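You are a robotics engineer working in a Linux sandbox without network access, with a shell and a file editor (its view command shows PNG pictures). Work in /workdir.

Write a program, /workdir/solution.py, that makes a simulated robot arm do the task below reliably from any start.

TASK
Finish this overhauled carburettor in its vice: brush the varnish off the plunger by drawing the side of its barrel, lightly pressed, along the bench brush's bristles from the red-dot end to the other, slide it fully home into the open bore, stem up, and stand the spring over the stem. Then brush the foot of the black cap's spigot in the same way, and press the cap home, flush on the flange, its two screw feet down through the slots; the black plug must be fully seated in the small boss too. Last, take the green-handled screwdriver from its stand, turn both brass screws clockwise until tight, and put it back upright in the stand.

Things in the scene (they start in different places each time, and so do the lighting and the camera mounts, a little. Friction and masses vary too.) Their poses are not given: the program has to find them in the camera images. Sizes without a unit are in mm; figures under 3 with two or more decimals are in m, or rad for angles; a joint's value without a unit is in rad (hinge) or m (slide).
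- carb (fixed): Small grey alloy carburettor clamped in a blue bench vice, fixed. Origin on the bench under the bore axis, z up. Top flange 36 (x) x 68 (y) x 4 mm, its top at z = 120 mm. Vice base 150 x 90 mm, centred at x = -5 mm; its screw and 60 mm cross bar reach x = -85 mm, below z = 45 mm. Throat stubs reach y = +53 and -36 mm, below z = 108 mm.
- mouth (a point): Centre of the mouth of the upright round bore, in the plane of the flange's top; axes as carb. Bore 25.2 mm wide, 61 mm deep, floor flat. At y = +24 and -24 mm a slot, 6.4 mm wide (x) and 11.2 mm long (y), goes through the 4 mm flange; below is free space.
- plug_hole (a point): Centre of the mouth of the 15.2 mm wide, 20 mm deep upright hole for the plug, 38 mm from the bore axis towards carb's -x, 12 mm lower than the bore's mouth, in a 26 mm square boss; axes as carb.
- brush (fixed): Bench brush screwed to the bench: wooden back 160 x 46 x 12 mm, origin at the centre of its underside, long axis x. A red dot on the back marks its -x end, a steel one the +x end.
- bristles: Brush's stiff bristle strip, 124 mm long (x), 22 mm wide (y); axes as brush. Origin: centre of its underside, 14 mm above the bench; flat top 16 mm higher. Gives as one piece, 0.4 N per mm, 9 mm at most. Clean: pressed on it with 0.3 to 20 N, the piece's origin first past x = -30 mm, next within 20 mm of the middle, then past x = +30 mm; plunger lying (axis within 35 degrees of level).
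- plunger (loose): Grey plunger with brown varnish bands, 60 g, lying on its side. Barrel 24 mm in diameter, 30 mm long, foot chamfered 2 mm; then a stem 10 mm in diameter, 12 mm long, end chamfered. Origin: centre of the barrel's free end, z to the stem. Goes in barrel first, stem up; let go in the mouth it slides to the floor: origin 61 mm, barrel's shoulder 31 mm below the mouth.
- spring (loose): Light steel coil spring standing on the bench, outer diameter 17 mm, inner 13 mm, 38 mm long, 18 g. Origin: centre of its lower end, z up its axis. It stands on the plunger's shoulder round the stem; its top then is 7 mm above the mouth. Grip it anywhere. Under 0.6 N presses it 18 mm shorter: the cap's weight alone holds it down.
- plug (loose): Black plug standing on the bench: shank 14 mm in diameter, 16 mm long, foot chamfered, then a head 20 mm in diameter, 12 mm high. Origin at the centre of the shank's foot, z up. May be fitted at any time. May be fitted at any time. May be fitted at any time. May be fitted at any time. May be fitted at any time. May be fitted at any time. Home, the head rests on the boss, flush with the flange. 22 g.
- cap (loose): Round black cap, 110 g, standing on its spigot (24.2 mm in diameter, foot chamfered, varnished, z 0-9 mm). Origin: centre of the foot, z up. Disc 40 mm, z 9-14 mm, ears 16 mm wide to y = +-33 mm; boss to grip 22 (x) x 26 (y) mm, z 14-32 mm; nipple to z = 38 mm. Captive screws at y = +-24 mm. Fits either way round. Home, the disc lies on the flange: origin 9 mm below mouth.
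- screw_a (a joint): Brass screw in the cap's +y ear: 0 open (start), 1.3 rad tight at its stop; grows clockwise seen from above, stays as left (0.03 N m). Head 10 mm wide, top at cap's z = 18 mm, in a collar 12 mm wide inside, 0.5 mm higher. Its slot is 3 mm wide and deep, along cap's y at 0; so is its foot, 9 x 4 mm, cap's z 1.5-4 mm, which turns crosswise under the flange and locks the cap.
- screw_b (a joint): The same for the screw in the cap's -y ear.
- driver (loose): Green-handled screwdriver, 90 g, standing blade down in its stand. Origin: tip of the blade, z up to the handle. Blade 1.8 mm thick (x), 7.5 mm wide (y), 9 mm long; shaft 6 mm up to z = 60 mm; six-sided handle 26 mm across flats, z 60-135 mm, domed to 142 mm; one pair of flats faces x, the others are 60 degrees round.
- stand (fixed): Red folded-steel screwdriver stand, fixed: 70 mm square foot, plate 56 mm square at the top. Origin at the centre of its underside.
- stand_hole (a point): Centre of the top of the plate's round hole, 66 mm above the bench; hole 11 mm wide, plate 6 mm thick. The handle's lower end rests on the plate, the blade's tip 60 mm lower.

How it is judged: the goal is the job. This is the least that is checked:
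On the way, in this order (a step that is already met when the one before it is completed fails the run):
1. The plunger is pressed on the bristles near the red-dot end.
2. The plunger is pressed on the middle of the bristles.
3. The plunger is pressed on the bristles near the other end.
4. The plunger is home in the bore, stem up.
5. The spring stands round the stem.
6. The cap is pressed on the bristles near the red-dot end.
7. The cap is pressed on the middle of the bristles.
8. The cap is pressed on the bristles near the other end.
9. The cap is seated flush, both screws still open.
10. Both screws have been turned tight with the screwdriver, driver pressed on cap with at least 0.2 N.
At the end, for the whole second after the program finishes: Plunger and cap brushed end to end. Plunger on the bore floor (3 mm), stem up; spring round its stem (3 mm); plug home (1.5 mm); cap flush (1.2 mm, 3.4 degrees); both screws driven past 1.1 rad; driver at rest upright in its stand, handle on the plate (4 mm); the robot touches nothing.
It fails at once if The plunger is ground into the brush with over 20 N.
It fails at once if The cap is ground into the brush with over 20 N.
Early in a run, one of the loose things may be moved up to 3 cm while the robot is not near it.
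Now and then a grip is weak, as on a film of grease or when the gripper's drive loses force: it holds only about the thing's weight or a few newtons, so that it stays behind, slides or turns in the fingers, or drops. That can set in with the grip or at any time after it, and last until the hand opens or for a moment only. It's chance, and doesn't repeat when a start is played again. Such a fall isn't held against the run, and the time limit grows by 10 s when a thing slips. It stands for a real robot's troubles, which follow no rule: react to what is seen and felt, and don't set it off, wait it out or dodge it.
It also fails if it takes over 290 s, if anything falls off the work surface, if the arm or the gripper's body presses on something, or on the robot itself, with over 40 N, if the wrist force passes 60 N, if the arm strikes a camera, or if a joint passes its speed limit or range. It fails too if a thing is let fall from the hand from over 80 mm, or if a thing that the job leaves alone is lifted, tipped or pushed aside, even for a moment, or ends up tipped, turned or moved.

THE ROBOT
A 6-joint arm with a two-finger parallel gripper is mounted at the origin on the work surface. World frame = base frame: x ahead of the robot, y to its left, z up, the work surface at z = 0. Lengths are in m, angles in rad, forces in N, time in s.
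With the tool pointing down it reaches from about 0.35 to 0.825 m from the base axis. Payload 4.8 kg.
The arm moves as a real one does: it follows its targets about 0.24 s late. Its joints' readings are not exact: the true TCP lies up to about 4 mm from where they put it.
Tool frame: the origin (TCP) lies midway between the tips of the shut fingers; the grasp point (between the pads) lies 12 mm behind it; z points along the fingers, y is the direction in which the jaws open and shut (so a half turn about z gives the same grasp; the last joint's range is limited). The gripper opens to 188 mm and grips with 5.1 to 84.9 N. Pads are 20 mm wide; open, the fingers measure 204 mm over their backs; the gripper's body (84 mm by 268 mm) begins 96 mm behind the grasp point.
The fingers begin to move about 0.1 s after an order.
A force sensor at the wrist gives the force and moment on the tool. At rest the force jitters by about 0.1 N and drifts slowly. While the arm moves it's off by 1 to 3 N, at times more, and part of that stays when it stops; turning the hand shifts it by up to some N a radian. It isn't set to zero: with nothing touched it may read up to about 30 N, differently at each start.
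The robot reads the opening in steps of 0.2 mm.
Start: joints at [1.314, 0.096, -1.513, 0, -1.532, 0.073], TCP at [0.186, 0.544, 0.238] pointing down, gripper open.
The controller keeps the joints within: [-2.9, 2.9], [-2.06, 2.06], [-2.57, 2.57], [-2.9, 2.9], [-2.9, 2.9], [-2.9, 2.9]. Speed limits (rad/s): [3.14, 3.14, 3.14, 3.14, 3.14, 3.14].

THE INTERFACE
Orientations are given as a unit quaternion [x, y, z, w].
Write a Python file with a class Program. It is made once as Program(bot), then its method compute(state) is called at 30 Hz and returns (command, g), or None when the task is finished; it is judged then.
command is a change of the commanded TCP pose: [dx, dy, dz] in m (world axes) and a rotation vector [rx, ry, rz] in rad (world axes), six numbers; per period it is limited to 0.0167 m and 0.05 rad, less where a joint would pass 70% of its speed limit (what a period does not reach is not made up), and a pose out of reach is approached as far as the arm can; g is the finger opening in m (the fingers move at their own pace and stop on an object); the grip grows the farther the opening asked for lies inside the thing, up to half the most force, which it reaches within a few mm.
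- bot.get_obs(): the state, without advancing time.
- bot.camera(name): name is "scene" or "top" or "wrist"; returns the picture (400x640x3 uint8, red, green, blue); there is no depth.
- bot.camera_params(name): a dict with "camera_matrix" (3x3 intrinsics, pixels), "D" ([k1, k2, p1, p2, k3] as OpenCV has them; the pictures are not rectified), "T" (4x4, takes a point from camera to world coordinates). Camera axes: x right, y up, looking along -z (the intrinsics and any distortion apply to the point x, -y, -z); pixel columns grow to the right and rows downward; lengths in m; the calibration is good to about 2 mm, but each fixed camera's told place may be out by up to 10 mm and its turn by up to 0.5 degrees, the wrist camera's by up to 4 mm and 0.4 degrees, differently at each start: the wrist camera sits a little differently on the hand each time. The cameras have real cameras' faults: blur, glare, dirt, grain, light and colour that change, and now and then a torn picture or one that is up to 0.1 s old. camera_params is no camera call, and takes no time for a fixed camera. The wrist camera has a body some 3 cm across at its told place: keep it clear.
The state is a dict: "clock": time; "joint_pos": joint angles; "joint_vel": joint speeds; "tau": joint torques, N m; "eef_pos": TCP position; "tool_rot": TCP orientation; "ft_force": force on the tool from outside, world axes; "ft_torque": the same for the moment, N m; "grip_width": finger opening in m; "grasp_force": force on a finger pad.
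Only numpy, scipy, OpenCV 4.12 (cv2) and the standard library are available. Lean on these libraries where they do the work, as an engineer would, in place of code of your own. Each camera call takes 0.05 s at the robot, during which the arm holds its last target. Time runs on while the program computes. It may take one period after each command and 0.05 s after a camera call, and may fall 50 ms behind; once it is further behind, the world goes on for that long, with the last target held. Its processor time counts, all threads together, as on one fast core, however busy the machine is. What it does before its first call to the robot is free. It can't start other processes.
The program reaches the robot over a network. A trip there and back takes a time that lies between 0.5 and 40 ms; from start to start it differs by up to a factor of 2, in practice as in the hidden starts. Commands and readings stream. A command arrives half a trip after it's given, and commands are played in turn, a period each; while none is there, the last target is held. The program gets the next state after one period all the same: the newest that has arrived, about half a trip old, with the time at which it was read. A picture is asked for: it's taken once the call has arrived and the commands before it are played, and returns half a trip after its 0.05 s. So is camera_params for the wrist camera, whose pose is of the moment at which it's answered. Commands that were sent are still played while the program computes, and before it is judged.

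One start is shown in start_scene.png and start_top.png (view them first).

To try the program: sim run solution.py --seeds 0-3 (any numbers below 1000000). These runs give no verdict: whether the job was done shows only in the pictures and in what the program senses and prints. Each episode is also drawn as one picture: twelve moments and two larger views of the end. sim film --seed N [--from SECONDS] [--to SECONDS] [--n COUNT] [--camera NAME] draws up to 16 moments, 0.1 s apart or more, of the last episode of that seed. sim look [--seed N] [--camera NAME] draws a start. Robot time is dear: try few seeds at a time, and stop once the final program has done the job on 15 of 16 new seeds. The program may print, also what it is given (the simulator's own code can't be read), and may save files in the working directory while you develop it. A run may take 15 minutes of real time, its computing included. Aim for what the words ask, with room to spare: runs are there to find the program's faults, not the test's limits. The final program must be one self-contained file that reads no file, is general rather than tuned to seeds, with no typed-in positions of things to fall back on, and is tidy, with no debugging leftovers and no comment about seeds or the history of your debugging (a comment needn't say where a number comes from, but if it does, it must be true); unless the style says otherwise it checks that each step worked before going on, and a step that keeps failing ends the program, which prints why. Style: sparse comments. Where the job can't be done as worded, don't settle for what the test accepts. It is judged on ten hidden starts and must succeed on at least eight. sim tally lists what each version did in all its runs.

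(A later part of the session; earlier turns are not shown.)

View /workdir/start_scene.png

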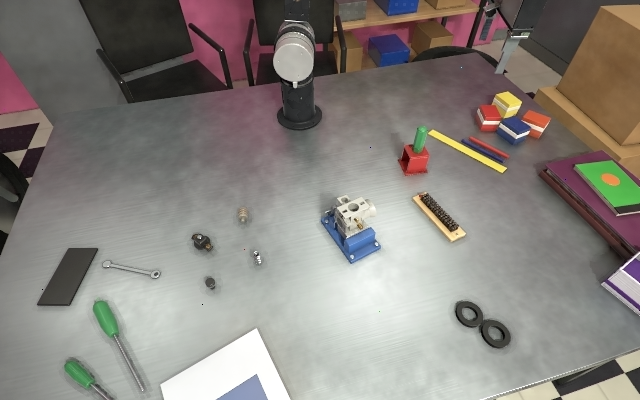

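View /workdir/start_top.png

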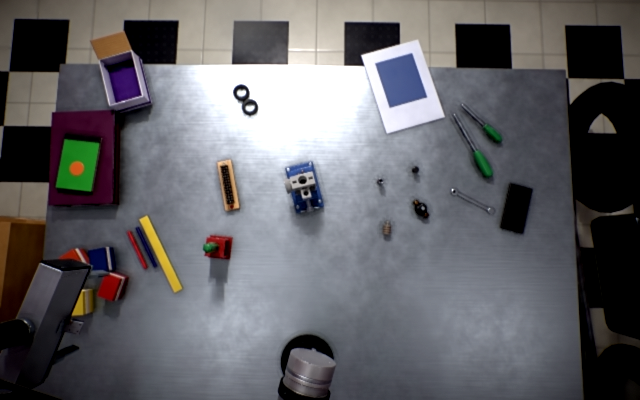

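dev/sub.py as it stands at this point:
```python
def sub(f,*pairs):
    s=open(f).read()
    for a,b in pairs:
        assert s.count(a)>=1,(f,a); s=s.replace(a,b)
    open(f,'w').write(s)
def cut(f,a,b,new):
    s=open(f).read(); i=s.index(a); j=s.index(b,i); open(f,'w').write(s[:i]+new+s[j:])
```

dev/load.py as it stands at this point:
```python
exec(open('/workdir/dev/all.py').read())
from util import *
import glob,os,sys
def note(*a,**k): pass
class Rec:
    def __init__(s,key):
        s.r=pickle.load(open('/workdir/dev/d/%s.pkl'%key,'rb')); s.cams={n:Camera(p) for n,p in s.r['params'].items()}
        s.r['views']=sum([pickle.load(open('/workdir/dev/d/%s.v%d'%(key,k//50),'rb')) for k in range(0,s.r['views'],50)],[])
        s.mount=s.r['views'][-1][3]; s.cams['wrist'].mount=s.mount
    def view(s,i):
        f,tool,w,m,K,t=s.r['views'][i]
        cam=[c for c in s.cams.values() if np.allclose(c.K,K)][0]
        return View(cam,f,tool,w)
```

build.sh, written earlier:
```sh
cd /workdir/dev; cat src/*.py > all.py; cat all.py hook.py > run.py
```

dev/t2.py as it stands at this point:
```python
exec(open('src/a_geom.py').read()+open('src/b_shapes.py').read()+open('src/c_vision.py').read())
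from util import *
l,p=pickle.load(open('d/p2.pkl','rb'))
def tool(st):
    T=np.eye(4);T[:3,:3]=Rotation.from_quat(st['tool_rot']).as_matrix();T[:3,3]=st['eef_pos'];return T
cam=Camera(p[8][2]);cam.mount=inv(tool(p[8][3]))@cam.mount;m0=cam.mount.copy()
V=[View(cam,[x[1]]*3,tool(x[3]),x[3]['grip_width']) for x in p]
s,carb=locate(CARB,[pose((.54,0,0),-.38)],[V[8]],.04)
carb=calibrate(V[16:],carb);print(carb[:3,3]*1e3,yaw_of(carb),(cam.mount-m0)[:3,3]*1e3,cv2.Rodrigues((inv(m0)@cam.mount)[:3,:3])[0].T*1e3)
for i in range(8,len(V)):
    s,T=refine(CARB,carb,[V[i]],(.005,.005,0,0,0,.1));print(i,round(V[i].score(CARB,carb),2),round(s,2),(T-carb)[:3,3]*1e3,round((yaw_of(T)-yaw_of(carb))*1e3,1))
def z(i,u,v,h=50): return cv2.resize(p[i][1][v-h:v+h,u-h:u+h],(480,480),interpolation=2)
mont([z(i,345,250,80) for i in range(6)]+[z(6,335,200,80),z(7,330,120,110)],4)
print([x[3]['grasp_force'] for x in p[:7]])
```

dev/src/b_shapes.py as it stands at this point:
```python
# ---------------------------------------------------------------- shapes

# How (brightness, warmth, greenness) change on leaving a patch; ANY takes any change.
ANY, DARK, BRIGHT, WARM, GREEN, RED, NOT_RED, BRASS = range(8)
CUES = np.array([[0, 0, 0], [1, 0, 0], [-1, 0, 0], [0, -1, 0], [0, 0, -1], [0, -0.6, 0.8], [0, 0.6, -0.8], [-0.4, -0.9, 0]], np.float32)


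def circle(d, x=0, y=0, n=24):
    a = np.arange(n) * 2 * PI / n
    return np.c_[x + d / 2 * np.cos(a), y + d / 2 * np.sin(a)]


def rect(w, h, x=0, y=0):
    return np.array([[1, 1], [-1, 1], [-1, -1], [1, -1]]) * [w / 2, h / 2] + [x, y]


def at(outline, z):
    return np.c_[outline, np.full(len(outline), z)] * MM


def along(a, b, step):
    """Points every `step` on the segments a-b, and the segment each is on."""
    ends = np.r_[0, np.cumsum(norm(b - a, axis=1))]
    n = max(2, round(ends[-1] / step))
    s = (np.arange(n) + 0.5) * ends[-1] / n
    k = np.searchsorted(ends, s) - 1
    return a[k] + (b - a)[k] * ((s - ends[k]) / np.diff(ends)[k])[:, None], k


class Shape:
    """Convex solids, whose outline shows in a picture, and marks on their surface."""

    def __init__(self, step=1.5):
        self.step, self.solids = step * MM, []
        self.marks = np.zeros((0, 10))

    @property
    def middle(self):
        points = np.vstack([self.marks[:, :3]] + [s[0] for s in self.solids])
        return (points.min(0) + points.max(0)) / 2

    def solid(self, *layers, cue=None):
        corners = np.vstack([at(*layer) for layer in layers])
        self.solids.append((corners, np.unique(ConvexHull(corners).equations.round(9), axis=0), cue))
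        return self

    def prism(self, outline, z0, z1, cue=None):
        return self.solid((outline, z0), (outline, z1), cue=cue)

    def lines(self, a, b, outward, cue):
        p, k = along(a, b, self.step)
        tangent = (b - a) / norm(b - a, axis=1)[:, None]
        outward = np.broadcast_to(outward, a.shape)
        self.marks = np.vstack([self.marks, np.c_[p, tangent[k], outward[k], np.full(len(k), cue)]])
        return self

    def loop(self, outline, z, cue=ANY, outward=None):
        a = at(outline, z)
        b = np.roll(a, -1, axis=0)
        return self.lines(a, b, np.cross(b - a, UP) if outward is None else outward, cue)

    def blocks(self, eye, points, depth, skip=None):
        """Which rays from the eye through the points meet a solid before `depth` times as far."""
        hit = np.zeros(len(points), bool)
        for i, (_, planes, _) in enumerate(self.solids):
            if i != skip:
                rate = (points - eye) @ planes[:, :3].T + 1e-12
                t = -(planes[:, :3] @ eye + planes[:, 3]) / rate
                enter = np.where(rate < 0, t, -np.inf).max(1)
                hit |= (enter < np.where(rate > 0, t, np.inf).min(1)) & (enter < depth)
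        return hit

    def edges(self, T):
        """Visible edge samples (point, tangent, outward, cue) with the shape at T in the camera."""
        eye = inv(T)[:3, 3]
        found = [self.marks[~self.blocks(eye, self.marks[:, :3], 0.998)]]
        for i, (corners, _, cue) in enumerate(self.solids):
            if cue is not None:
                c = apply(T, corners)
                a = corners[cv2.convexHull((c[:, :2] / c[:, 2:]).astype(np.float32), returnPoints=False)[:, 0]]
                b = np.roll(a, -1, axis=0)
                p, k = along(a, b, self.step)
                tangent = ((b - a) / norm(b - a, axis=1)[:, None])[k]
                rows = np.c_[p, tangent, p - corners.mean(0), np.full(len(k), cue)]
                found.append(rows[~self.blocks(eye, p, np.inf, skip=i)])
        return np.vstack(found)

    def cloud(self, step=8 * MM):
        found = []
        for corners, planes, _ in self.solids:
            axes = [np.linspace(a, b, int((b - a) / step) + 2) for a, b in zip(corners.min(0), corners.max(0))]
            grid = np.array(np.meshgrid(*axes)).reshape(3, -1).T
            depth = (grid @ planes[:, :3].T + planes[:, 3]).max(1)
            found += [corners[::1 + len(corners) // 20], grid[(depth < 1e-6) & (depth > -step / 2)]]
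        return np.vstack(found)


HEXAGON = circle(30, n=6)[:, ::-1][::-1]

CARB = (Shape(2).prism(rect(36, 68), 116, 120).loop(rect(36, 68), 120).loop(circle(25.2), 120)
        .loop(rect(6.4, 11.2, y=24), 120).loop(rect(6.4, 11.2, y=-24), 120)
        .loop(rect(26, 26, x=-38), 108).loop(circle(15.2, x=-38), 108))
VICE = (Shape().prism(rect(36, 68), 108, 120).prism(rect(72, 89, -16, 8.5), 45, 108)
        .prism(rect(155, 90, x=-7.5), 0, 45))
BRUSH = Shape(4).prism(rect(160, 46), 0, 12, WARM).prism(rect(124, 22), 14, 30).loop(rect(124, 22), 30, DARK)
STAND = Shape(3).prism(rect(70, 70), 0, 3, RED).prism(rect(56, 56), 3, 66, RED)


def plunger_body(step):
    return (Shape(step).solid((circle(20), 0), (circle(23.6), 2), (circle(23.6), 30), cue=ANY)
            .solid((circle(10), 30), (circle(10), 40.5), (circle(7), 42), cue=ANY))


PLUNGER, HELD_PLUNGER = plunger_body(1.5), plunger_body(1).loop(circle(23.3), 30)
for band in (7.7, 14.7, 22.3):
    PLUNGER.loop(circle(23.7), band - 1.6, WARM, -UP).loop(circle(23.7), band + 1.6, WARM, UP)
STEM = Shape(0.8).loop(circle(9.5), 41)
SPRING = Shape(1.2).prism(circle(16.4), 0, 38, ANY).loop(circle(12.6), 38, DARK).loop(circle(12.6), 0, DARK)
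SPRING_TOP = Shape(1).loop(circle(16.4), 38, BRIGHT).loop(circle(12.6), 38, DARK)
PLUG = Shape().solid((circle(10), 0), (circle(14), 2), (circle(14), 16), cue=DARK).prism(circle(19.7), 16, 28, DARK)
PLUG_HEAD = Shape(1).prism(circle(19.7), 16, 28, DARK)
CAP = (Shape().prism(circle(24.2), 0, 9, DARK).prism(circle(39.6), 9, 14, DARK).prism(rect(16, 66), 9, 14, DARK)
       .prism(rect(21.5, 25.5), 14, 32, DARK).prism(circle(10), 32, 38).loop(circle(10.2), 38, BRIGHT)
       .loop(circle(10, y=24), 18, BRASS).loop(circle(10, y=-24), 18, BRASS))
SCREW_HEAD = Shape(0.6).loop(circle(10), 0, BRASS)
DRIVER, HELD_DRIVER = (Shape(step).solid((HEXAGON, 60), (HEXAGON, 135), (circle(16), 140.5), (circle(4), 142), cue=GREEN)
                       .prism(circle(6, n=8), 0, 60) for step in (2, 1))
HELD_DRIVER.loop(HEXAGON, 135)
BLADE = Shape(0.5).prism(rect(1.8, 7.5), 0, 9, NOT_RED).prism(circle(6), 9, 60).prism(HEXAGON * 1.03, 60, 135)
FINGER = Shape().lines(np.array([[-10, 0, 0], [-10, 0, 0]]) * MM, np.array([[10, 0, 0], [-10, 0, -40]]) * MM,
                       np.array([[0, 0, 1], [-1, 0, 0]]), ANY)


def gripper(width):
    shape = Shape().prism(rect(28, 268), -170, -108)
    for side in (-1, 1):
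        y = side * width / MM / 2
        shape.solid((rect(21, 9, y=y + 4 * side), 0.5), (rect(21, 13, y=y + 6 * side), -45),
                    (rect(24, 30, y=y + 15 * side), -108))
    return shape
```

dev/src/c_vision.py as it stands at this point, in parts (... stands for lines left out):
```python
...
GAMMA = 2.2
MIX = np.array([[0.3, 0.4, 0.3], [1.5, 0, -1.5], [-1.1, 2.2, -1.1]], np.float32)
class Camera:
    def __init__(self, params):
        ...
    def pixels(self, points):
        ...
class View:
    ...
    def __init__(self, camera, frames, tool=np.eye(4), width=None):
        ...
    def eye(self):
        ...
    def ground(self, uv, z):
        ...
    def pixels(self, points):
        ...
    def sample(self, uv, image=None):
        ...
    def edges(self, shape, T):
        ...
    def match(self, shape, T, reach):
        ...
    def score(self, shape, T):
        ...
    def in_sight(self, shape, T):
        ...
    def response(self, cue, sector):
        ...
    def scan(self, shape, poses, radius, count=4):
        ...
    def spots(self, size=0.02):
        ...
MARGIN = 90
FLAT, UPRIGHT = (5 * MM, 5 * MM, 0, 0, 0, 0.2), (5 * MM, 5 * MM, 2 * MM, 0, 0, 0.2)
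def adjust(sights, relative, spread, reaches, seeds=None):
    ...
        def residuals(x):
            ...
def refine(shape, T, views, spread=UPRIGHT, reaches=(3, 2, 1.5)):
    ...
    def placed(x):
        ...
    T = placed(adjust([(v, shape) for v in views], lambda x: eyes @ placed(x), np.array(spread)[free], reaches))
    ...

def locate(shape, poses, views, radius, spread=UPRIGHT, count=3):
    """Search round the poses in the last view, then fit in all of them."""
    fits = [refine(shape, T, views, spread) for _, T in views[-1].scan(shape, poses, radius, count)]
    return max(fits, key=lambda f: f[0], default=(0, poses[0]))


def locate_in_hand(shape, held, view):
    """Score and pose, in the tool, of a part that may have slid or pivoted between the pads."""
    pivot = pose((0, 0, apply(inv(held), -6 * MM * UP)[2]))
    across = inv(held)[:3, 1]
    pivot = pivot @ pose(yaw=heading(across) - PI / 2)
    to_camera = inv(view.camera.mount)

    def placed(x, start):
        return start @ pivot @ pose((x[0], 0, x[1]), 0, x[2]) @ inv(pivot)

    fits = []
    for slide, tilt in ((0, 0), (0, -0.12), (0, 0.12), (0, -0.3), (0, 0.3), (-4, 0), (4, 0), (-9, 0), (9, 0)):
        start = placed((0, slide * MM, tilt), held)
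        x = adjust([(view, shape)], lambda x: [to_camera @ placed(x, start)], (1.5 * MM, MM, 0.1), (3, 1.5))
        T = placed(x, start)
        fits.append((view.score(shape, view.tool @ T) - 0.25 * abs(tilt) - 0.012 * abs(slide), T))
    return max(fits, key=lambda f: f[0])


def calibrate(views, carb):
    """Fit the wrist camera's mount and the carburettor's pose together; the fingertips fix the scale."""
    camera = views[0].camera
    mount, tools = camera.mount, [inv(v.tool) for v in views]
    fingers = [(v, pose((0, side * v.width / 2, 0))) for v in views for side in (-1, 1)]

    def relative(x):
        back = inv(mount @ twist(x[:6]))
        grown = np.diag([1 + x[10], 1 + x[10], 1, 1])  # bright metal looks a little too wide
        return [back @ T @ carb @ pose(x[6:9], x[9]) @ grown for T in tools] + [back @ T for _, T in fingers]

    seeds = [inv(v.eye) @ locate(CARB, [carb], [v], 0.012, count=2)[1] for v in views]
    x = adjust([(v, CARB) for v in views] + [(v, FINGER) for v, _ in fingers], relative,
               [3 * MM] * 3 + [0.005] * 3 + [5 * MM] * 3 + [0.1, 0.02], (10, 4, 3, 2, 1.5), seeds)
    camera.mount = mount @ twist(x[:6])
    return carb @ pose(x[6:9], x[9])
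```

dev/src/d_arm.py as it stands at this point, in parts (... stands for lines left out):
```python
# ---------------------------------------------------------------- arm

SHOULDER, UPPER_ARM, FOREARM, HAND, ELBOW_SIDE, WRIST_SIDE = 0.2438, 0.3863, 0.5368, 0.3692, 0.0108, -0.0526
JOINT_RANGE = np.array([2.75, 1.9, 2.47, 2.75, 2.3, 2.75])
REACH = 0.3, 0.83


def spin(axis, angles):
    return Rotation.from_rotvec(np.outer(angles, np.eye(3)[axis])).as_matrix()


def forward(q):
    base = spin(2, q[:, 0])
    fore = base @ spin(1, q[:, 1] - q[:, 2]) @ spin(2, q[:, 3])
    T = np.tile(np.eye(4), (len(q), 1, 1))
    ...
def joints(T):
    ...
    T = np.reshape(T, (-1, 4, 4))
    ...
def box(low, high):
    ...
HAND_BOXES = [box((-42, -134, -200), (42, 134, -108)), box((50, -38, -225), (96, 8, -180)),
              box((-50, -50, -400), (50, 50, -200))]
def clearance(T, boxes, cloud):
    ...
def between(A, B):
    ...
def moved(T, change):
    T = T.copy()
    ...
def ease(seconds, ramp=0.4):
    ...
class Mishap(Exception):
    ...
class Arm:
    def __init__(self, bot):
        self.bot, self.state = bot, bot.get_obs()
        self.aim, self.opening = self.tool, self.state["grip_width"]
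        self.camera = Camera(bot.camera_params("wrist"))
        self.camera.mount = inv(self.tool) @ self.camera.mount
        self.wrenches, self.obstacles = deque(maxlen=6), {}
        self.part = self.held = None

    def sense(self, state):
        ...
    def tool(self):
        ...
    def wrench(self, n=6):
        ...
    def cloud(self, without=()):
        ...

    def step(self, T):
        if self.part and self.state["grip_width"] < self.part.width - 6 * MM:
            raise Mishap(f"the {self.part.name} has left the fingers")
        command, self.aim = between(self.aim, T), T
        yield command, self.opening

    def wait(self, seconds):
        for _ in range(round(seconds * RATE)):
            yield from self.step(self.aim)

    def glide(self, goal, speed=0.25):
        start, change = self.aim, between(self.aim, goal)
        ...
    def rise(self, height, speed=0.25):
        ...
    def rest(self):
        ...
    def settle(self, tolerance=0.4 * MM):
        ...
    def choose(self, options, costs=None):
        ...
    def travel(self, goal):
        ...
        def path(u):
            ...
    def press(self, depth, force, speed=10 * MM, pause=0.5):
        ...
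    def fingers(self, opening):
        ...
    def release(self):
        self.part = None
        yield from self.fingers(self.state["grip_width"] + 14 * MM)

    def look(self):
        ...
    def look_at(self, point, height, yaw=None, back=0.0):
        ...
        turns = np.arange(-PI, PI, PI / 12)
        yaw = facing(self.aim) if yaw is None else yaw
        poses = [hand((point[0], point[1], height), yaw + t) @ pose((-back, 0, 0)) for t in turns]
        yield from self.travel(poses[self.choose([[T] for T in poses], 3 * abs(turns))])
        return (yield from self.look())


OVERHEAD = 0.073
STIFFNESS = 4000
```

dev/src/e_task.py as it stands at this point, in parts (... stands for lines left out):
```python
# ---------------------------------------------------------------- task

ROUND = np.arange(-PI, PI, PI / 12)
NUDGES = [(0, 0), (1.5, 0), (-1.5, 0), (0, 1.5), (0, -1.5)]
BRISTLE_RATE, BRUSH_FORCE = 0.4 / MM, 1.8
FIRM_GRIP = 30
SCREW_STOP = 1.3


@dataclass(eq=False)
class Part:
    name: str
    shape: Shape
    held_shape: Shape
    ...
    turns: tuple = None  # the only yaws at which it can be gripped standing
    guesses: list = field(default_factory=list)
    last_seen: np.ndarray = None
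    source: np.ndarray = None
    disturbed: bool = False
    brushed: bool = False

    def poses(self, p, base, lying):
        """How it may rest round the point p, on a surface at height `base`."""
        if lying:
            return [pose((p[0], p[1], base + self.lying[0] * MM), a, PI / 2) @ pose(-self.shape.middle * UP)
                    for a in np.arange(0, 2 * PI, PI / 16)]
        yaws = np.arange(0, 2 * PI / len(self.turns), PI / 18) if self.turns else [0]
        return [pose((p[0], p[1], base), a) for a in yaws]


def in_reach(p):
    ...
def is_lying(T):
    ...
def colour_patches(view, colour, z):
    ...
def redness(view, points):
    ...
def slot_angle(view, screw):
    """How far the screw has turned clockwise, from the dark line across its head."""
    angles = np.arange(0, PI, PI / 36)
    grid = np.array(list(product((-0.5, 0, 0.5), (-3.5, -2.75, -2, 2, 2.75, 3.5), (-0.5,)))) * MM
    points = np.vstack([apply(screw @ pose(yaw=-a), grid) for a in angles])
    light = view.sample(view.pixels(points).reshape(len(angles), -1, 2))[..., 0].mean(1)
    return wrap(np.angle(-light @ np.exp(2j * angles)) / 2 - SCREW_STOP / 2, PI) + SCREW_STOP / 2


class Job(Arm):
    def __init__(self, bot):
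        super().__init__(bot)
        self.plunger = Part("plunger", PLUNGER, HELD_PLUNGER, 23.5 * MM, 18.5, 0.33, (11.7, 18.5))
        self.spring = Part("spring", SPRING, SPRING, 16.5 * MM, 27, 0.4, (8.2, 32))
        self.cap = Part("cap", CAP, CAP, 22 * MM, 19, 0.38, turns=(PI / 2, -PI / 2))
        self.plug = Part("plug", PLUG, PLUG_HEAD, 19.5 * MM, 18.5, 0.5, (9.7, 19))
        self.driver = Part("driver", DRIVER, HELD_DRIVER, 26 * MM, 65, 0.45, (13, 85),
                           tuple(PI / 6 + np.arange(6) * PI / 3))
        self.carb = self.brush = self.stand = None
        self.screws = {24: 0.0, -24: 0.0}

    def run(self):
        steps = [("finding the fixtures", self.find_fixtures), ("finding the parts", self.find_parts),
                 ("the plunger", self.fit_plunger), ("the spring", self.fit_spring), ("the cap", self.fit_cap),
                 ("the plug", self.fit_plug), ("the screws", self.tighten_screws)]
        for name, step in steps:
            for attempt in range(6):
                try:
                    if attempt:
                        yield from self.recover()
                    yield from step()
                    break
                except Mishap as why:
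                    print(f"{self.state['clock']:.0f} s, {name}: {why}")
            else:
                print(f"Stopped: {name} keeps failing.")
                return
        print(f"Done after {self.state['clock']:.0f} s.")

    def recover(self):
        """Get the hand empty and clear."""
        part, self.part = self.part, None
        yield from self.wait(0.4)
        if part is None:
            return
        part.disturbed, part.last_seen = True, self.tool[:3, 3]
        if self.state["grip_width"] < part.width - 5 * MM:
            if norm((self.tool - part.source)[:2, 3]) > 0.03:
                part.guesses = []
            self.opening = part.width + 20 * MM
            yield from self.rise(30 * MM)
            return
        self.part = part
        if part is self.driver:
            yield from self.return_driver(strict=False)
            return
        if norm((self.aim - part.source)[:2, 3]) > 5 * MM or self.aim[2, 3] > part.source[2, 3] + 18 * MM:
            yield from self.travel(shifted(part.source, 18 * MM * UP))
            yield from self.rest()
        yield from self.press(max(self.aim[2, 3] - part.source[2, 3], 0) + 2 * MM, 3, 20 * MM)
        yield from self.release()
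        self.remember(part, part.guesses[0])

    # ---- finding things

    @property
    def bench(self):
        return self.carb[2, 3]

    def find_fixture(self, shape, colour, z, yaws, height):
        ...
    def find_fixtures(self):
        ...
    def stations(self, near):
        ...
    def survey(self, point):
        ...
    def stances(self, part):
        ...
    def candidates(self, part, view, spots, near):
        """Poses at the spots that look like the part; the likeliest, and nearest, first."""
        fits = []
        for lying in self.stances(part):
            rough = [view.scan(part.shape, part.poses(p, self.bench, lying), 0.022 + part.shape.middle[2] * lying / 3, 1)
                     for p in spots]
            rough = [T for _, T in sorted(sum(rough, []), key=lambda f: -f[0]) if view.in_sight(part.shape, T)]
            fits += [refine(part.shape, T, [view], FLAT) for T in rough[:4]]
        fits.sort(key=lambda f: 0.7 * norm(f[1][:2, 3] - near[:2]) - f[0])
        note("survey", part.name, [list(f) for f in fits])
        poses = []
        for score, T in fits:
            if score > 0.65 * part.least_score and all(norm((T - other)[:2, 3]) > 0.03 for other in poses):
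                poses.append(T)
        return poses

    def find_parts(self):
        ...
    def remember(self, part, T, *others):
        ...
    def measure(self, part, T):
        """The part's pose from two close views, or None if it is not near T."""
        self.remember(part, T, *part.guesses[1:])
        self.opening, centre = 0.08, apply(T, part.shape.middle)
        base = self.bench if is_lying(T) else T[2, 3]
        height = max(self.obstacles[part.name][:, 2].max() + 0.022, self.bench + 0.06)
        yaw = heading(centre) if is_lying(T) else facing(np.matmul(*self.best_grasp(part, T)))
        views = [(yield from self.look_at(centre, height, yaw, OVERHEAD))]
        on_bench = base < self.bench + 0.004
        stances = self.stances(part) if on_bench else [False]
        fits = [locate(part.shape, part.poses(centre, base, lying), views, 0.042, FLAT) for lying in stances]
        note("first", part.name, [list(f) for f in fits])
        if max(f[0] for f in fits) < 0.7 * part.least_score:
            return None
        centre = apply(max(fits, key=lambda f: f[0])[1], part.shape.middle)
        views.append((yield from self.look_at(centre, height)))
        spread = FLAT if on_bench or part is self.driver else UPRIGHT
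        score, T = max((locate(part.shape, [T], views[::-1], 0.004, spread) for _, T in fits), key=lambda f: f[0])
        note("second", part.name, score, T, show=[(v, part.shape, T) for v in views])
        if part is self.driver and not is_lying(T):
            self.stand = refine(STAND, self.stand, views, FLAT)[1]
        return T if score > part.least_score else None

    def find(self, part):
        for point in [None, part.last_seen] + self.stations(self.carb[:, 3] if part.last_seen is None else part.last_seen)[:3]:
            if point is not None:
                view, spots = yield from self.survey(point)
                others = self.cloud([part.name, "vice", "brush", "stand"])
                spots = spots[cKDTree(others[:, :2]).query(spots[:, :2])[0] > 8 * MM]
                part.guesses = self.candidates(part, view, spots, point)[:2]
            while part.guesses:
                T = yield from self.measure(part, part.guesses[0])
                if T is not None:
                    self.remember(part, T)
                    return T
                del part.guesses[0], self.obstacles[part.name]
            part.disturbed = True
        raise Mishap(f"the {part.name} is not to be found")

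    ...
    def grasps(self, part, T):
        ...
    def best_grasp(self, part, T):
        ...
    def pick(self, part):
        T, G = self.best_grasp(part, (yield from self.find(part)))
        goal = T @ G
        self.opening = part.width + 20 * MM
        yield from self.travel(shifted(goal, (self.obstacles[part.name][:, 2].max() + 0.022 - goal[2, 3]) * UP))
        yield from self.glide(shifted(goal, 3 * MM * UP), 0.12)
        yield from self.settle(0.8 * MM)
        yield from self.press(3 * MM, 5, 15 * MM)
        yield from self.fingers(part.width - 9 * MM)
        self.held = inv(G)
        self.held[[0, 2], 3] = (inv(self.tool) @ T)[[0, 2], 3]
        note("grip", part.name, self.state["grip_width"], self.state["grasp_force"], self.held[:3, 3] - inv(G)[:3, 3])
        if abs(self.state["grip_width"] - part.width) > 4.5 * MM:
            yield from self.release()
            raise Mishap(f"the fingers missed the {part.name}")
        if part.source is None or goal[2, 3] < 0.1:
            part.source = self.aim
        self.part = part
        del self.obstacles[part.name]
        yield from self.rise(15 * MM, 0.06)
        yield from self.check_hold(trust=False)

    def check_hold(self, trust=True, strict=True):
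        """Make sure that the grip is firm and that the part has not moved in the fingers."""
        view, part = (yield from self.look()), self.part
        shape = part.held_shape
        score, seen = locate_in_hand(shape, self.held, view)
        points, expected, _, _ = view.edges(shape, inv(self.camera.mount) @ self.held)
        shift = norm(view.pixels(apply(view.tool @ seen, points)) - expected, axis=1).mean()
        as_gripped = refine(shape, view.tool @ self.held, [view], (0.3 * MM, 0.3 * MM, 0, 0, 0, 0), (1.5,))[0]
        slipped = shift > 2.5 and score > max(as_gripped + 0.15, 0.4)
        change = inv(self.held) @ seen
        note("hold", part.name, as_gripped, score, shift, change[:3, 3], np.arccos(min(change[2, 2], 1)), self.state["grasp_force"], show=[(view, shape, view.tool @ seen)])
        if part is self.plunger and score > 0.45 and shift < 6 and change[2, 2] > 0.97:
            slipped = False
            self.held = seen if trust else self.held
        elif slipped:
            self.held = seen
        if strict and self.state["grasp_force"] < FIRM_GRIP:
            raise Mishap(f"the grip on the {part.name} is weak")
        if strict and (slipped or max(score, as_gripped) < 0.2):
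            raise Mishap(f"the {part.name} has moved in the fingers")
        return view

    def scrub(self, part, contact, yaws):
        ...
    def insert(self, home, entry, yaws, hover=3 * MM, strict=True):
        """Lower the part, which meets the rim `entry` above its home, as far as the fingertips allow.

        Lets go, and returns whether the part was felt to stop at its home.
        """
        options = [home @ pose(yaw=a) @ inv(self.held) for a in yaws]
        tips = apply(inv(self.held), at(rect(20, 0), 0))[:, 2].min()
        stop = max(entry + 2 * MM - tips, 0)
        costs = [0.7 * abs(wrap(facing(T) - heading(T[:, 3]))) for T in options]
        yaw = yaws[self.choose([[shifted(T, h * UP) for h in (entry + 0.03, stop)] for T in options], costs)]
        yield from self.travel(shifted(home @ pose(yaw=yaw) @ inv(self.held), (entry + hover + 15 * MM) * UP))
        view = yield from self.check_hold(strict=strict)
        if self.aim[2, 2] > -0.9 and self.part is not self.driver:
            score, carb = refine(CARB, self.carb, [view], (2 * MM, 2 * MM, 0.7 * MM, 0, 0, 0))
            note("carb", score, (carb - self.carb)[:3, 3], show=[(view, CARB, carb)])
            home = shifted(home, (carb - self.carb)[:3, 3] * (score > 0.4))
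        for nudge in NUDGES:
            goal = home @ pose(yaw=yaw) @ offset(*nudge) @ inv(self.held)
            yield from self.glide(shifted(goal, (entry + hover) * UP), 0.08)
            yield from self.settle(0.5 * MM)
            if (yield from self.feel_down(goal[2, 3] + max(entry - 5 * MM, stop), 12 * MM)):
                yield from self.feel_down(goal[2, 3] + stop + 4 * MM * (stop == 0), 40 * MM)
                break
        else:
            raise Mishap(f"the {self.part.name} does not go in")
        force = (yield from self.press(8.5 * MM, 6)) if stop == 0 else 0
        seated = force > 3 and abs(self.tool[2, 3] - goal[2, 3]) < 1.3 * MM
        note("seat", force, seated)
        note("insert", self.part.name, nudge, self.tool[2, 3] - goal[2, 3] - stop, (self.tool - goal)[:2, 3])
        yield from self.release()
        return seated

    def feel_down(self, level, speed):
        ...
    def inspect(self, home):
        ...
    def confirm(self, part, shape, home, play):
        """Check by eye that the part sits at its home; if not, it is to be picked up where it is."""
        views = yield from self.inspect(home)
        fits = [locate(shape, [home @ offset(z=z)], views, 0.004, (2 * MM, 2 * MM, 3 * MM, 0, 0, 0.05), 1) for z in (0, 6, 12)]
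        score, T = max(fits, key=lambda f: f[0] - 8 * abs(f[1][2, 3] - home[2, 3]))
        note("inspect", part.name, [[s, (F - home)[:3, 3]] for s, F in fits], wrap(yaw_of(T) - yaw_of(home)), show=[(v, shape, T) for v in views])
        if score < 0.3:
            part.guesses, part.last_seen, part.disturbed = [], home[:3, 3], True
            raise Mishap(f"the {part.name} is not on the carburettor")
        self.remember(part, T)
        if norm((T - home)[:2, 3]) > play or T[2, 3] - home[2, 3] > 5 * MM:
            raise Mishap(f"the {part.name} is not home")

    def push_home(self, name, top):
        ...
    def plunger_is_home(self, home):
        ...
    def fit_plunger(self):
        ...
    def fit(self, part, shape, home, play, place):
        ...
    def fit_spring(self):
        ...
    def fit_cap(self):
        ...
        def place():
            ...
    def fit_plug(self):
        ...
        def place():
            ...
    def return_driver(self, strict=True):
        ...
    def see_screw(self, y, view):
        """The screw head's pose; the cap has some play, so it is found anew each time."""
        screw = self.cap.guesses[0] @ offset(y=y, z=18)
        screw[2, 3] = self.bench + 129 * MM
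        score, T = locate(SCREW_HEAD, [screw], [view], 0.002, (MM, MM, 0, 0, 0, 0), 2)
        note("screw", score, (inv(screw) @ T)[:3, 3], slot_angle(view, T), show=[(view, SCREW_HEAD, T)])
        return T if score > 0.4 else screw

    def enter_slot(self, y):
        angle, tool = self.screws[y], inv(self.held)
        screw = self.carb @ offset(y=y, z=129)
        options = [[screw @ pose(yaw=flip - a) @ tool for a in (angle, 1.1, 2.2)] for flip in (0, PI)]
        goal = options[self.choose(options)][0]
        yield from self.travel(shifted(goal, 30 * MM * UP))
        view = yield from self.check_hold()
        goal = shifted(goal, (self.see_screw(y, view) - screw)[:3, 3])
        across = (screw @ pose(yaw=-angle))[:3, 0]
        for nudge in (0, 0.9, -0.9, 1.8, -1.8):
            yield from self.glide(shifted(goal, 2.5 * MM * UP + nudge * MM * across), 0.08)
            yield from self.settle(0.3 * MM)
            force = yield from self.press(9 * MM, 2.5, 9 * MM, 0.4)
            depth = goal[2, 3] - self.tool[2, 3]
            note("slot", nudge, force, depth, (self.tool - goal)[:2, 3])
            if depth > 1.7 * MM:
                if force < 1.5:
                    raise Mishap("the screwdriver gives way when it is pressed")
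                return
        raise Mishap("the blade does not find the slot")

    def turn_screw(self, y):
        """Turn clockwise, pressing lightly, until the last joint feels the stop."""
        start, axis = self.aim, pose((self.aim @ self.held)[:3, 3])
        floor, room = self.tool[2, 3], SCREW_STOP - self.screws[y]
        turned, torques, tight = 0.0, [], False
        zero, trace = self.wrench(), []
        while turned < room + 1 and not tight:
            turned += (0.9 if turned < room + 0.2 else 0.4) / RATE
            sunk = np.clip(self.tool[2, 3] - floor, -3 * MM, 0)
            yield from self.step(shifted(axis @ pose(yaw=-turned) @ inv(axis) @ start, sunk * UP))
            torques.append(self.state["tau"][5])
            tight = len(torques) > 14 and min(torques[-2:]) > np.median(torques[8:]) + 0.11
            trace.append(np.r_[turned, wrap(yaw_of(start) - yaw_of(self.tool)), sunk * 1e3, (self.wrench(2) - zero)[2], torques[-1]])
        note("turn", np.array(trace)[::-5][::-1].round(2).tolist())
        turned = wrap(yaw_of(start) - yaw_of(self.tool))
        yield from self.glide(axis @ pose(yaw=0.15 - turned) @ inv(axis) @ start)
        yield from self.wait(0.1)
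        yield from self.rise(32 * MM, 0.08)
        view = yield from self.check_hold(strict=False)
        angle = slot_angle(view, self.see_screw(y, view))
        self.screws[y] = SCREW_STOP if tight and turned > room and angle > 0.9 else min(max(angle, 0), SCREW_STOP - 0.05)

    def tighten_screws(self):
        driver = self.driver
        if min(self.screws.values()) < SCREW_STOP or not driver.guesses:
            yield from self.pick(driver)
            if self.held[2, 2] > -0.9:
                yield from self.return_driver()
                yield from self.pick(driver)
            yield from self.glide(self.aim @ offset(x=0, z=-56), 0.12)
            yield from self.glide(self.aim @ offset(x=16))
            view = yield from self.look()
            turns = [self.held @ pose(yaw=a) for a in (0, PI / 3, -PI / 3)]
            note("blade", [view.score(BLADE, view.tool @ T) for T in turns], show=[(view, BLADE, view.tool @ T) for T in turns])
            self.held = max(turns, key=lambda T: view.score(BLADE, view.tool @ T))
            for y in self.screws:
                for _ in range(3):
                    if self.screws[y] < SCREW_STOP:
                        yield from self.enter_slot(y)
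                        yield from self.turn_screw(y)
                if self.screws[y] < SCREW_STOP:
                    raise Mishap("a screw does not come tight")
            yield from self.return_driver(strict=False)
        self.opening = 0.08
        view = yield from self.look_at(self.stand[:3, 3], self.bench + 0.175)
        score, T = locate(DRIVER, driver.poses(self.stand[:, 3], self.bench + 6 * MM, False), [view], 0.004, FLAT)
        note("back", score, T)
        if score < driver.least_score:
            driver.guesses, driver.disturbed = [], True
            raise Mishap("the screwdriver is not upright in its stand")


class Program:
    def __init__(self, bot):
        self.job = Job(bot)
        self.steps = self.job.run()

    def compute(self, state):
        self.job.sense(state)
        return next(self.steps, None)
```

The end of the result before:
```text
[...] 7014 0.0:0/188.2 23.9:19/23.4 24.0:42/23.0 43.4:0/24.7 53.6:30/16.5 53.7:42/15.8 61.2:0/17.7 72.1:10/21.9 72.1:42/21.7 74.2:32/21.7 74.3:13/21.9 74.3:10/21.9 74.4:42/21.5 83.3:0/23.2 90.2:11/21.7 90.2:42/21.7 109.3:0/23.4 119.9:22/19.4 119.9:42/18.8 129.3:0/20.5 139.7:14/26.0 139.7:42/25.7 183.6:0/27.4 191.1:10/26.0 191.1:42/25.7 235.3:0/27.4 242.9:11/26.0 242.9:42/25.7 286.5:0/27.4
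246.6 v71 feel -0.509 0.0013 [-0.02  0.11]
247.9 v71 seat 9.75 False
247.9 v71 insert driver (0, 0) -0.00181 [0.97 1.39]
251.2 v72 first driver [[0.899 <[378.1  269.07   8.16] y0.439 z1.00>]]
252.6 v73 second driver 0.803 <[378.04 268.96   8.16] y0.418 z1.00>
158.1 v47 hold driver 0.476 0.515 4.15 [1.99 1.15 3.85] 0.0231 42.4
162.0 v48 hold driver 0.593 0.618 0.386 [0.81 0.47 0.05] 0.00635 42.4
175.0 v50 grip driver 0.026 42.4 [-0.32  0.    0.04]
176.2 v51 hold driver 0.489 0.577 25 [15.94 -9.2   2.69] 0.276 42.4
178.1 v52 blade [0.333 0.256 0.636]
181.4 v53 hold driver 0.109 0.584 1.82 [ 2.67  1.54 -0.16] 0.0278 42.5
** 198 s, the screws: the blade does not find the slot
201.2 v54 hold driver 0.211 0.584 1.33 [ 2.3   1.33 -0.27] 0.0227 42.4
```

```bash
cd /workdir; sim film --seed 3 --from 252.5 --to 257.7 --n 8 --camera wrist
```

View /workdir/pics/part_2_3.png

```text
picture: /workdir/pics/part_2_3.png
```

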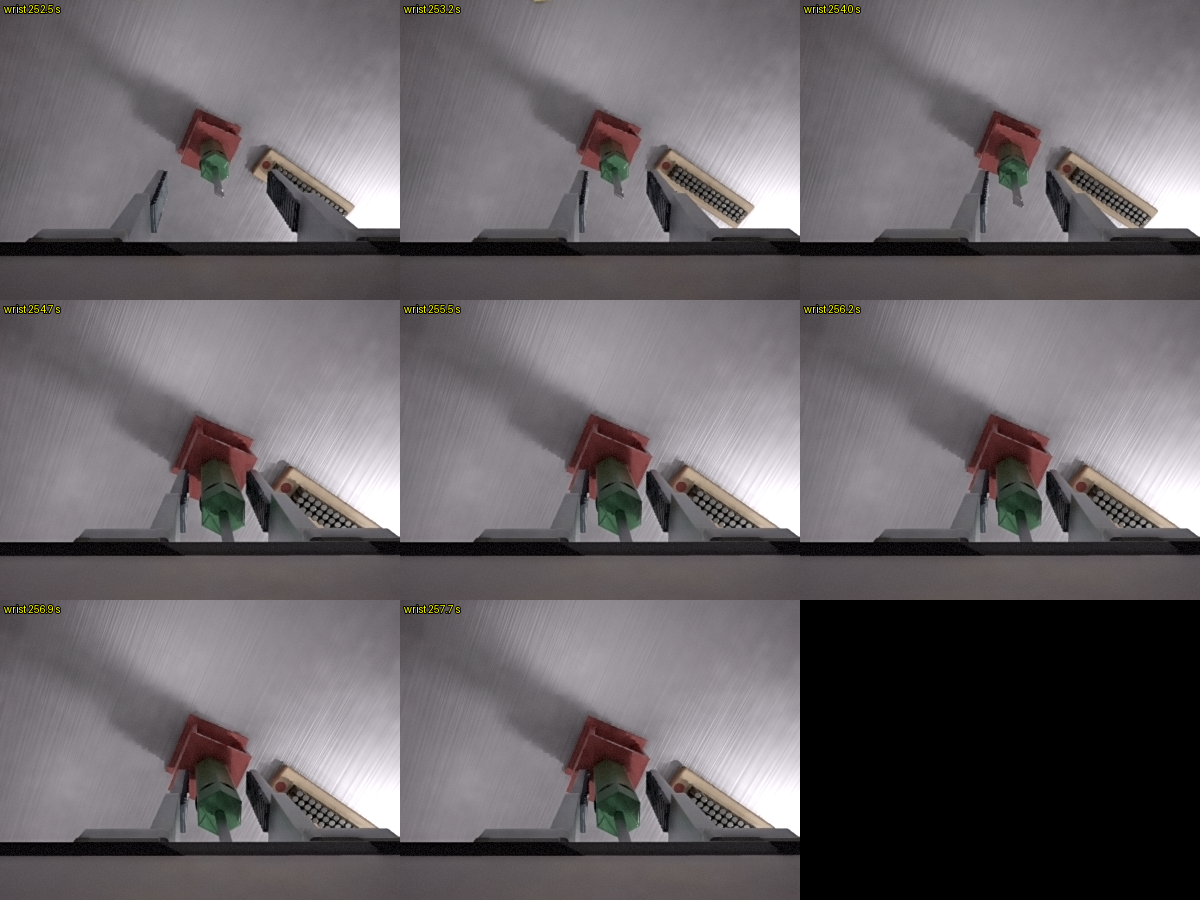

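```bash
cd /workdir/dev; python3 - <<'E'
from sub import *
cut('src/b_shapes.py','DRIVER, HELD_DRIVER','BLADE = ','''

def screwdriver(step, shaft_cue=None):
    return (Shape(step).solid((HEXAGON, 60), (HEXAGON, 135), (circle(16), 140.5), (circle(4), 142), cue=GREEN)
            .prism(circle(6, n=8), 0, 60, shaft_cue))


DRIVER, HELD_DRIVER, LYING_DRIVER = screwdriver(2), screwdriver(0.7), screwdriver(3, ANY)
''')
sub('src/b_shapes.py',("HEXAGON = circle(30, n=6)[:, ::-1][::-1]","HEXAGON = circle(30, n=6)[::-1, ::-1]"))
sub('src/c_vision.py',("def locate_in_hand(shape, held, view):","def locate_in_hand(shape, held, view, pivots):"))
cut('src/c_vision.py',"    fits = []\n    for slide, tilt","def calibrate",'''    starts = [(slide, 0) for slide in (0, -4, 4, -9, 9)] + [(0, tilt) for tilt in (-0.12, 0.12, -0.3, 0.3) if pivots]
    spread = (1.5 * MM, MM, 0.1) if pivots else (0.05 * MM, 3 * MM, 0.001)
    fits = []
    for slide, tilt in starts:
        start = placed((0, slide * MM, tilt), held)
        T = placed(adjust([(view, shape)], lambda x: [to_camera @ placed(x, start)], spread, (3, 1.5)), start)
        fits.append((view.score(shape, view.tool @ T) - 0.25 * abs(tilt) - 0.012 * abs(slide), T))
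    return max(fits, key=lambda f: f[0])


''')
sub('src/d_arm.py',("        self.part = self.held = None\n","        self.part = self.held = None\n        self.wary, self.unloaded = False, self.state[\"ft_force\"]\n"),
("""        command, self.aim = between""","""        if self.part and self.wary and self.state["grasp_force"] < FIRM_GRIP:
            raise Mishap(f"the grip on the {self.part.name} has slackened")
        if norm(self.wrench(2)[:3] - self.unloaded) > KNOCK:
            yield from self.back_off()
            raise Mishap("the hand has run into something")
        command, self.aim = between"""),
("    def wait(self, seconds):",'''    def back_off(self):
        start, change = self.aim, between(self.aim, shifted(self.tool, 15 * MM * UP))
        for u in np.minimum(np.arange(1, RATE) / 5, 1):
            T = moved(start, u * change)
            command, self.aim = between(self.aim, T), T
            yield command, self.opening

    def wait(self, seconds):'''),
("OVERHEAD = 0.073\nSTIFFNESS = 4000\n\n\n",""),
("REACH = 0.3, 0.83\n","REACH = 0.3, 0.83\nOVERHEAD = 0.073  # this far behind a thing, the wrist camera is straight above it\nSTIFFNESS, FIRM_GRIP, KNOCK = 4000, 25, 24\n"),
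("        self.part = None\n        yield from self.fingers","        self.part, self.wary = None, False\n        yield from self.fingers"))
f='src/e_task.py'
sub(f,("FIRM_GRIP = 30\n",""),("SPRING, SPRING, 16.5","SPRING, SPRING_TOP, 16.5"),
("    def poses(self","""    def look(self, lying):
        return LYING_DRIVER if lying and self.shape is DRIVER else self.shape

    def poses(self"""),
("view.scan(part.shape, part.poses(p","view.scan(part.look(lying), part.poses(p"),("refine(part.shape, T, [view], FLAT) for T in rough","refine(part.look(lying), T, [view], FLAT) for T in rough"),
("locate(part.shape, part.poses(centre","locate(part.look(lying), part.poses(centre"),
("max((locate(part.shape, [T], views[::-1], 0.004, spread) for _, T in fits), key=lambda f: f[0])","max((locate(part.look(is_lying(T)), [T], views[::-1], 0.004, spread) for _, T in fits),\n                       key=lambda f: f[0])"),
("""                    self.remember(part, T)
                    return T""","""                    self.remember(part, T, *part.guesses[1:])
                    return T"""),
("""            yield from self.release()
            raise Mishap(f"the fingers missed""","""            yield from self.release()
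            del part.guesses[0], self.obstacles[part.name]
            raise Mishap(f"the fingers missed"""),
("        self.part = part\n        del self.obstacles[part.name]\n","        self.part, self.wary = part, True\n        del self.obstacles[part.name], part.guesses[1:]\n"),
("locate_in_hand(shape, self.held, view)","locate_in_hand(shape, self.held, view, part in (self.plunger, self.cap))"),
("slipped = shift > 2.5 and score > max(as_gripped + 0.15, 0.4)","slipped = score > 0.4 and (score - as_gripped) * min(shift, 3) > 0.5"),
("""        if strict and self.state["grasp_force"] < FIRM_GRIP:
            raise Mishap(f"the grip on the {part.name} is weak")
""",""),
("Make sure that the grip is firm and that the part","Make sure that the part"),
("        for nudge in NUDGES:\n","        for nudge in NUDGES:\n"),
("""                yield from self.feel_down(goal[2, 3] + stop + 4""","""                self.wary = False
                yield from self.feel_down(goal[2, 3] + stop + 4"""),
("""        force = (yield from self.press(8.5""","""        if self.tool[2, 3] - goal[2, 3] > stop + 15 * MM:
            raise Mishap(f"the {self.part.name} has stuck on its way in")
        force = (yield from self.press(8.5"""),
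)
cut(f,"    def recover(self)","    # ---- finding things",'''    def recover(self):
        """Empty the hand: a part that is still in it goes back to where it came from."""
        part, self.part, self.wary = self.part, None, False
        yield from self.wait(0.4)
        if part is None:
            return
        part.disturbed, part.last_seen = True, self.tool[:3, 3]
        away = abs(between(part.source, self.aim))
        near_source = norm(away[:2]) < MM and away[2] < 50 * MM and norm(away[3:]) < 0.02
        if self.state["grip_width"] < part.width - 5 * MM:
            part.guesses = part.guesses if norm(away[:2]) < 0.03 and away[2] < 0.07 else []
            self.opening = part.width + 20 * MM
            yield from self.rise(30 * MM)
            return
        self.part = part
        if part is self.driver and not near_source:
            yield from self.return_driver(strict=False)
            return
        if not near_source:
            yield from self.travel(shifted(part.source, 18 * MM * UP))
        yield from self.rest()
        yield from self.press(max(self.aim[2, 3] - part.source[2, 3], 0) + MM, 4, 20 * MM)
        yield from self.release()
        self.remember(part, part.guesses[0])

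''')
cut(f,"    def enter_slot(","        self.opening = 0.08\n        view = yield from self.look_at(self.stand",'''    def enter_slot(self, y):
        """Stand the blade on the floor of the screw's slot; False if it stays on top of the head."""
        angle, tool = self.screws[y], inv(self.held)
        screw = self.carb @ offset(y=y, z=129)
        options = [[screw @ pose(yaw=flip - a) @ tool for a in (angle, 1.1, 2.25)] for flip in (0, PI)]
        goal = options[self.choose(options)][0]
        yield from self.travel(shifted(goal, 30 * MM * UP))
        view = yield from self.check_hold()
        goal = shifted(goal, (self.see_screw(y, view) - screw)[:3, 3])
        across = (screw @ pose(yaw=-angle))[:3, 0]
        for nudge in (0, 0.9, -0.9):
            yield from self.glide(shifted(goal, 2.5 * MM * UP + nudge * MM * across), 0.08)
            yield from self.settle(0.35 * MM)
            force = yield from self.press(9 * MM, 2.5, 9 * MM, 0.4)
            depth = goal[2, 3] - self.tool[2, 3]
            note("slot", nudge, force, depth, (self.tool - goal)[:2, 3])
            if depth > 1.6 * MM:
                if force < 1.5 or depth > 4.5 * MM:
                    raise Mishap("the screwdriver gives way when it is pressed")
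                return True
        yield from self.rise(30 * MM)
        return False

    def turn_screw(self, y):
        """Turn clockwise, pressing lightly, to the stop and on through the blade's wind-up; then read the slot."""
        start, axis = self.aim, pose((self.aim @ self.held)[:3, 3])
        floor, room = self.tool[2, 3], max(SCREW_STOP - self.screws[y], 0)
        turned, torques = 0.0, []
        zero, trace = self.wrench(), []
        while turned < room + WIND_UP and not (len(torques) > 20 and min(torques[-3:]) > np.median(torques) + 0.1):
            turned += (0.9 if turned < room + 0.4 else 0.5) / RATE
            sunk = np.clip(self.tool[2, 3] - floor, -3 * MM, 0)
            yield from self.step(shifted(axis @ pose(yaw=-turned) @ inv(axis) @ start, sunk * UP))
            torques.append(self.state["tau"][5])
            trace.append(np.r_[turned, (self.wrench(2) - zero)[2], torques[-1]])
        note("turn", np.array(trace)[::-10][::-1].round(2).tolist())
        yield from self.wait(0.3)
        yield from self.glide(axis @ pose(yaw=0.35) @ inv(axis) @ self.aim)
        yield from self.rise(32 * MM, 0.08)
        view = yield from self.look()
        angle, before = slot_angle(view, self.see_screw(y, view)), self.screws[y]
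        self.screws[y] = np.clip(angle, 0, SCREW_STOP)
        if angle > 1.21 or (before > 1 and abs(angle - before) < 0.1):
            del self.screws[y]

    def blade_poses(self):
        """The handle's flats leave three ways for the blade to point; it shows against the red stand."""
        yield from self.rise(56 * MM, 0.12)
        yield from self.glide(self.aim @ offset(x=16))
        view = yield from self.look()
        poses = [self.held @ pose(yaw=a) for a in (0, PI / 3, -PI / 3)]
        note("blade", [view.score(BLADE, view.tool @ T) for T in poses], show=[(view, BLADE, view.tool @ T) for T in poses])
        return sorted(poses, key=lambda T: -view.score(BLADE, view.tool @ T))

    def tighten_screws(self):
        driver = self.driver
        if self.screws or not driver.guesses:
            yield from self.pick(driver)
            if self.held[2, 2] > -0.9:
                yield from self.return_driver()
                yield from self.pick(driver)
            self.held, *others = yield from self.blade_poses()
            for _ in range(6):
                if self.screws:
                    y = next(iter(self.screws))
                    if (yield from self.enter_slot(y)):
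                        yield from self.turn_screw(y)
                    elif len(others) == 2:
                        self.held = others.pop(0)
                    else:
                        raise Mishap("the blade does not find the slot")
            if self.screws:
                raise Mishap("a screw does not come tight")
            self.wary = False
            yield from self.return_driver(strict=False)
''')
sub(f,("SCREW_STOP = 1.3\n","SCREW_STOP, WIND_UP = 1.3, 0.95\n"),("        self.screws = {24: 0.0, -24: 0.0}","        self.screws = {24: 0.0, -24: 0.0}  # the loose ones: place along the cap's y, and angle"))
E
sh build.sh; cat > t14.py <<'E'
from load import *
for k in sys.argv[1:]:
    r=Rec(k)
    L=r.r['log'];F=np.array([l[0]['ft_force'] for l in L]);d=norm(F-F[0],axis=1);print(k,'peak',d.max(),L[d.argmax()][0]['clock'],'median',np.median(d),np.percentile(d,95))
    for nm,sh,G in (('SPRING',SPRING_TOP,hand((0,0,.027))),('PLUG_HEAD',PLUG_HEAD,hand((0,0,.0185))),('CAP',CAP,pose(yaw=PI/2)@hand((0,0,.019))),('HELD_DRIVER',HELD_DRIVER,pose(yaw=PI/6)@hand((0,0,.065)))):
      o=[]
      for s in [s for s in r.r['show'] if s[1]==nm and 'hold' in s[3]][:12]:
        v=r.view(s[0]);held=inv(G);score,seen=locate_in_hand(sh,held,v,nm=='CAP')
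        p,e,_,_=v.edges(sh,inv(v.camera.mount)@held);shift=norm(v.pixels(apply(v.tool@seen,p))-e,axis=1).mean()
        ag=refine(sh,v.tool@held,[v],(.3*MM,.3*MM,0,0,0,0),(1.5,))[0]
        o.append('%d:%.2f/%.2f/%.1f/z%.1f%s'%(s[0],ag,score,shift,(G@seen)[2,3]*1e3,'!!' if score>.4 and (score-ag)*min(shift,3)>.5 else ''))
      print(' ',nm,*o)
E
python3 t14.py 6b24 46ed 7014; grep -A12 "^24[0-9]" d/6b24.txt | cut -c1-150 | tail -32
```

```text
6b24 peak 34.41489477899132 275.6333 median 1.6715232817619166 6.845019163463879
  SPRING 20:0.46/0.48/1.1/z-1.7 23:0.45/0.48/1.0/z-1.7 24:0.26/0.31/1.2/z-1.9
  PLUG_HEAD 37:0.70/0.70/0.2/z-0.3 38:0.22/0.47/3.5/z-6.1!! 41:0.67/0.66/0.1/z0.1 42:0.58/0.57/0.3/z0.5
  CAP 29:0.70/0.74/1.0/z-0.6 30:0.63/0.63/0.2/z-0.1 31:0.66/0.70/0.7/z-0.4 32:0.67/0.69/0.5/z-0.3
  HELD_DRIVER 47:0.78/0.76/0.3/z-0.6 49:0.73/0.68/0.8/z-1.2 50:0.43/0.44/0.3/z0.4 51:0.67/0.67/0.5/z-0.8 52:0.46/0.44/0.1/z-0.2 53:0.67/0.63/0.4/z-0.6 54:0.39/0.44/1.6/z2.5 55:0.77/0.74/0.6/z-0.9 58:0.76/0.71/1.0/z-1.6 60:0.69/0.62/0.9/z-1.4 61:0.46/0.46/0.8/z-1.2 62:0.68/0.60/0.8/z-1.3
46ed peak 12.249306505734546 110.6917 median 1.415101499046456 5.940074435626093
  SPRING 20:0.37/0.38/0.6/z-1.0 21:0.15/0.25/3.1/z4.9
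  PLUG_HEAD 34:0.69/0.69/0.2/z-0.3 35:0.61/0.61/0.1/z0.2
  CAP 26:0.61/0.61/0.4/z-0.4 27:0.69/0.72/0.3/z-0.9 28:0.69/0.69/0.1/z-0.4 29:0.71/0.74/0.6/z-0.1
  HELD_DRIVER 40:0.82/0.83/0.1/z-0.2 42:0.68/0.59/1.0/z-1.7 43:0.54/0.57/0.8/z1.3 44:0.75/0.71/0.9/z-1.6 45:0.58/0.60/1.2/z2.0 46:0.74/0.72/0.9/z-1.5 47:0.59/0.64/0.5/z0.8 48:0.80/0.77/0.9/z-1.5 51:0.76/0.70/0.5/z-0.9 53:0.61/0.64/2.4/z-4.1 54:0.65/0.68/2.4/z-4.1 57:0.79/0.67/1.1/z-1.8
7014 peak 11.495545715676121 129.05 median 1.5902379854976236 5.251962148106647
  SPRING 20:0.40/0.40/0.3/z0.4 21:0.24/0.24/3.6/z-5.5
  PLUG_HEAD 38:0.74/0.75/0.1/z-0.1 39:0.68/0.68/0.4/z0.6
  CAP 26:0.73/0.74/0.2/z0.1 27:0.34/0.54/2.8/z-4.5!! 30:0.72/0.73/0.6/z0.1 31:0.57/0.59/0.6/z-0.2 32:0.73/0.75/0.5/z-0.5 33:0.73/0.73/0.3/z-0.2
  HELD_DRIVER 44:0.70/0.77/1.0/z-1.3 46:0.69/0.76/1.3/z-1.6 47:0.44/0.44/0.4/z0.4 48:0.47/0.50/1.0/z-1.2 49:0.44/0.43/0.2/z-0.2 50:0.51/0.52/1.1/z-1.4 51:0.46/0.45/0.3/z-0.4 52:0.69/0.73/1.1/z-1.4 55:0.66/0.62/0.6/z0.7 57:0.43/0.54/1.2/z-1.5 58:0.44/0.44/0.1/z0.1 59:0.50/0.54/1.1/z-1.3
241.2 v66 feel 0.129 0.000382 [0.03 0.21]
242.8 v66 feel -0.00638 0.00129 [0.05 0.19]
244.1 v66 seat 12.3 True
244.1 v66 insert driver (0, 0) -8.08e-05 [0.17 0.26]
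246.8 v67 first driver [[0.927 <[383.84 294.75   8.32] y0.861 z1.00>]]
248.2 v68 second driver 0.833 <[383.91 294.81   8.32] y0.857 z1.00>
251.9 v68 grip driver 0.0257 42.4 [ 0.12  0.   -0.  ]
253.1 v69 hold driver 0.467 0.6 3.19 [-0.   -2.84  3.77] 0.0213 42.4
255.1 v70 blade [0.243 0.849 0.606]
258.3 v71 hold driver 0.412 0.534 26.8 [-16.2   -9.35   2.71] 0.285 42.4
258.3 v71 screw 0.931 [-0.93 -0.24 -0.  ] 1.29
261.1 v71 slot 0 5.92 0.00278 [0.01 0.2 ]
263.4 v71 turn [[0.09 0 0 0.03 0.16] [0.24 0.06 -0.09 2.01 0.16] [0.32 0.17 -0.1 2.22 0.15] [0.39 0.27 -0.12 2.25 0.15] [0.46 0.35 -0.13 2.11 0.17] [0
265.3 v72 hold driver 0.34 0.521 1.66 [ 0.07  0.04 -0.22] 0.00691 42.4
265.3 v72 screw 0.932 [-1.03 -0.08 -0.  ] 1.35
268.2 v73 hold driver 0.362 0.569 27.3 [-16.51  -9.53   2.84] 0.291 42.4
** 268 s, the screws: the driver has moved in the fingers
272.0 v74 hold driver 0.689 0.733 2.45 [-2.99 -1.73  3.32] 0.0203 42.4
```

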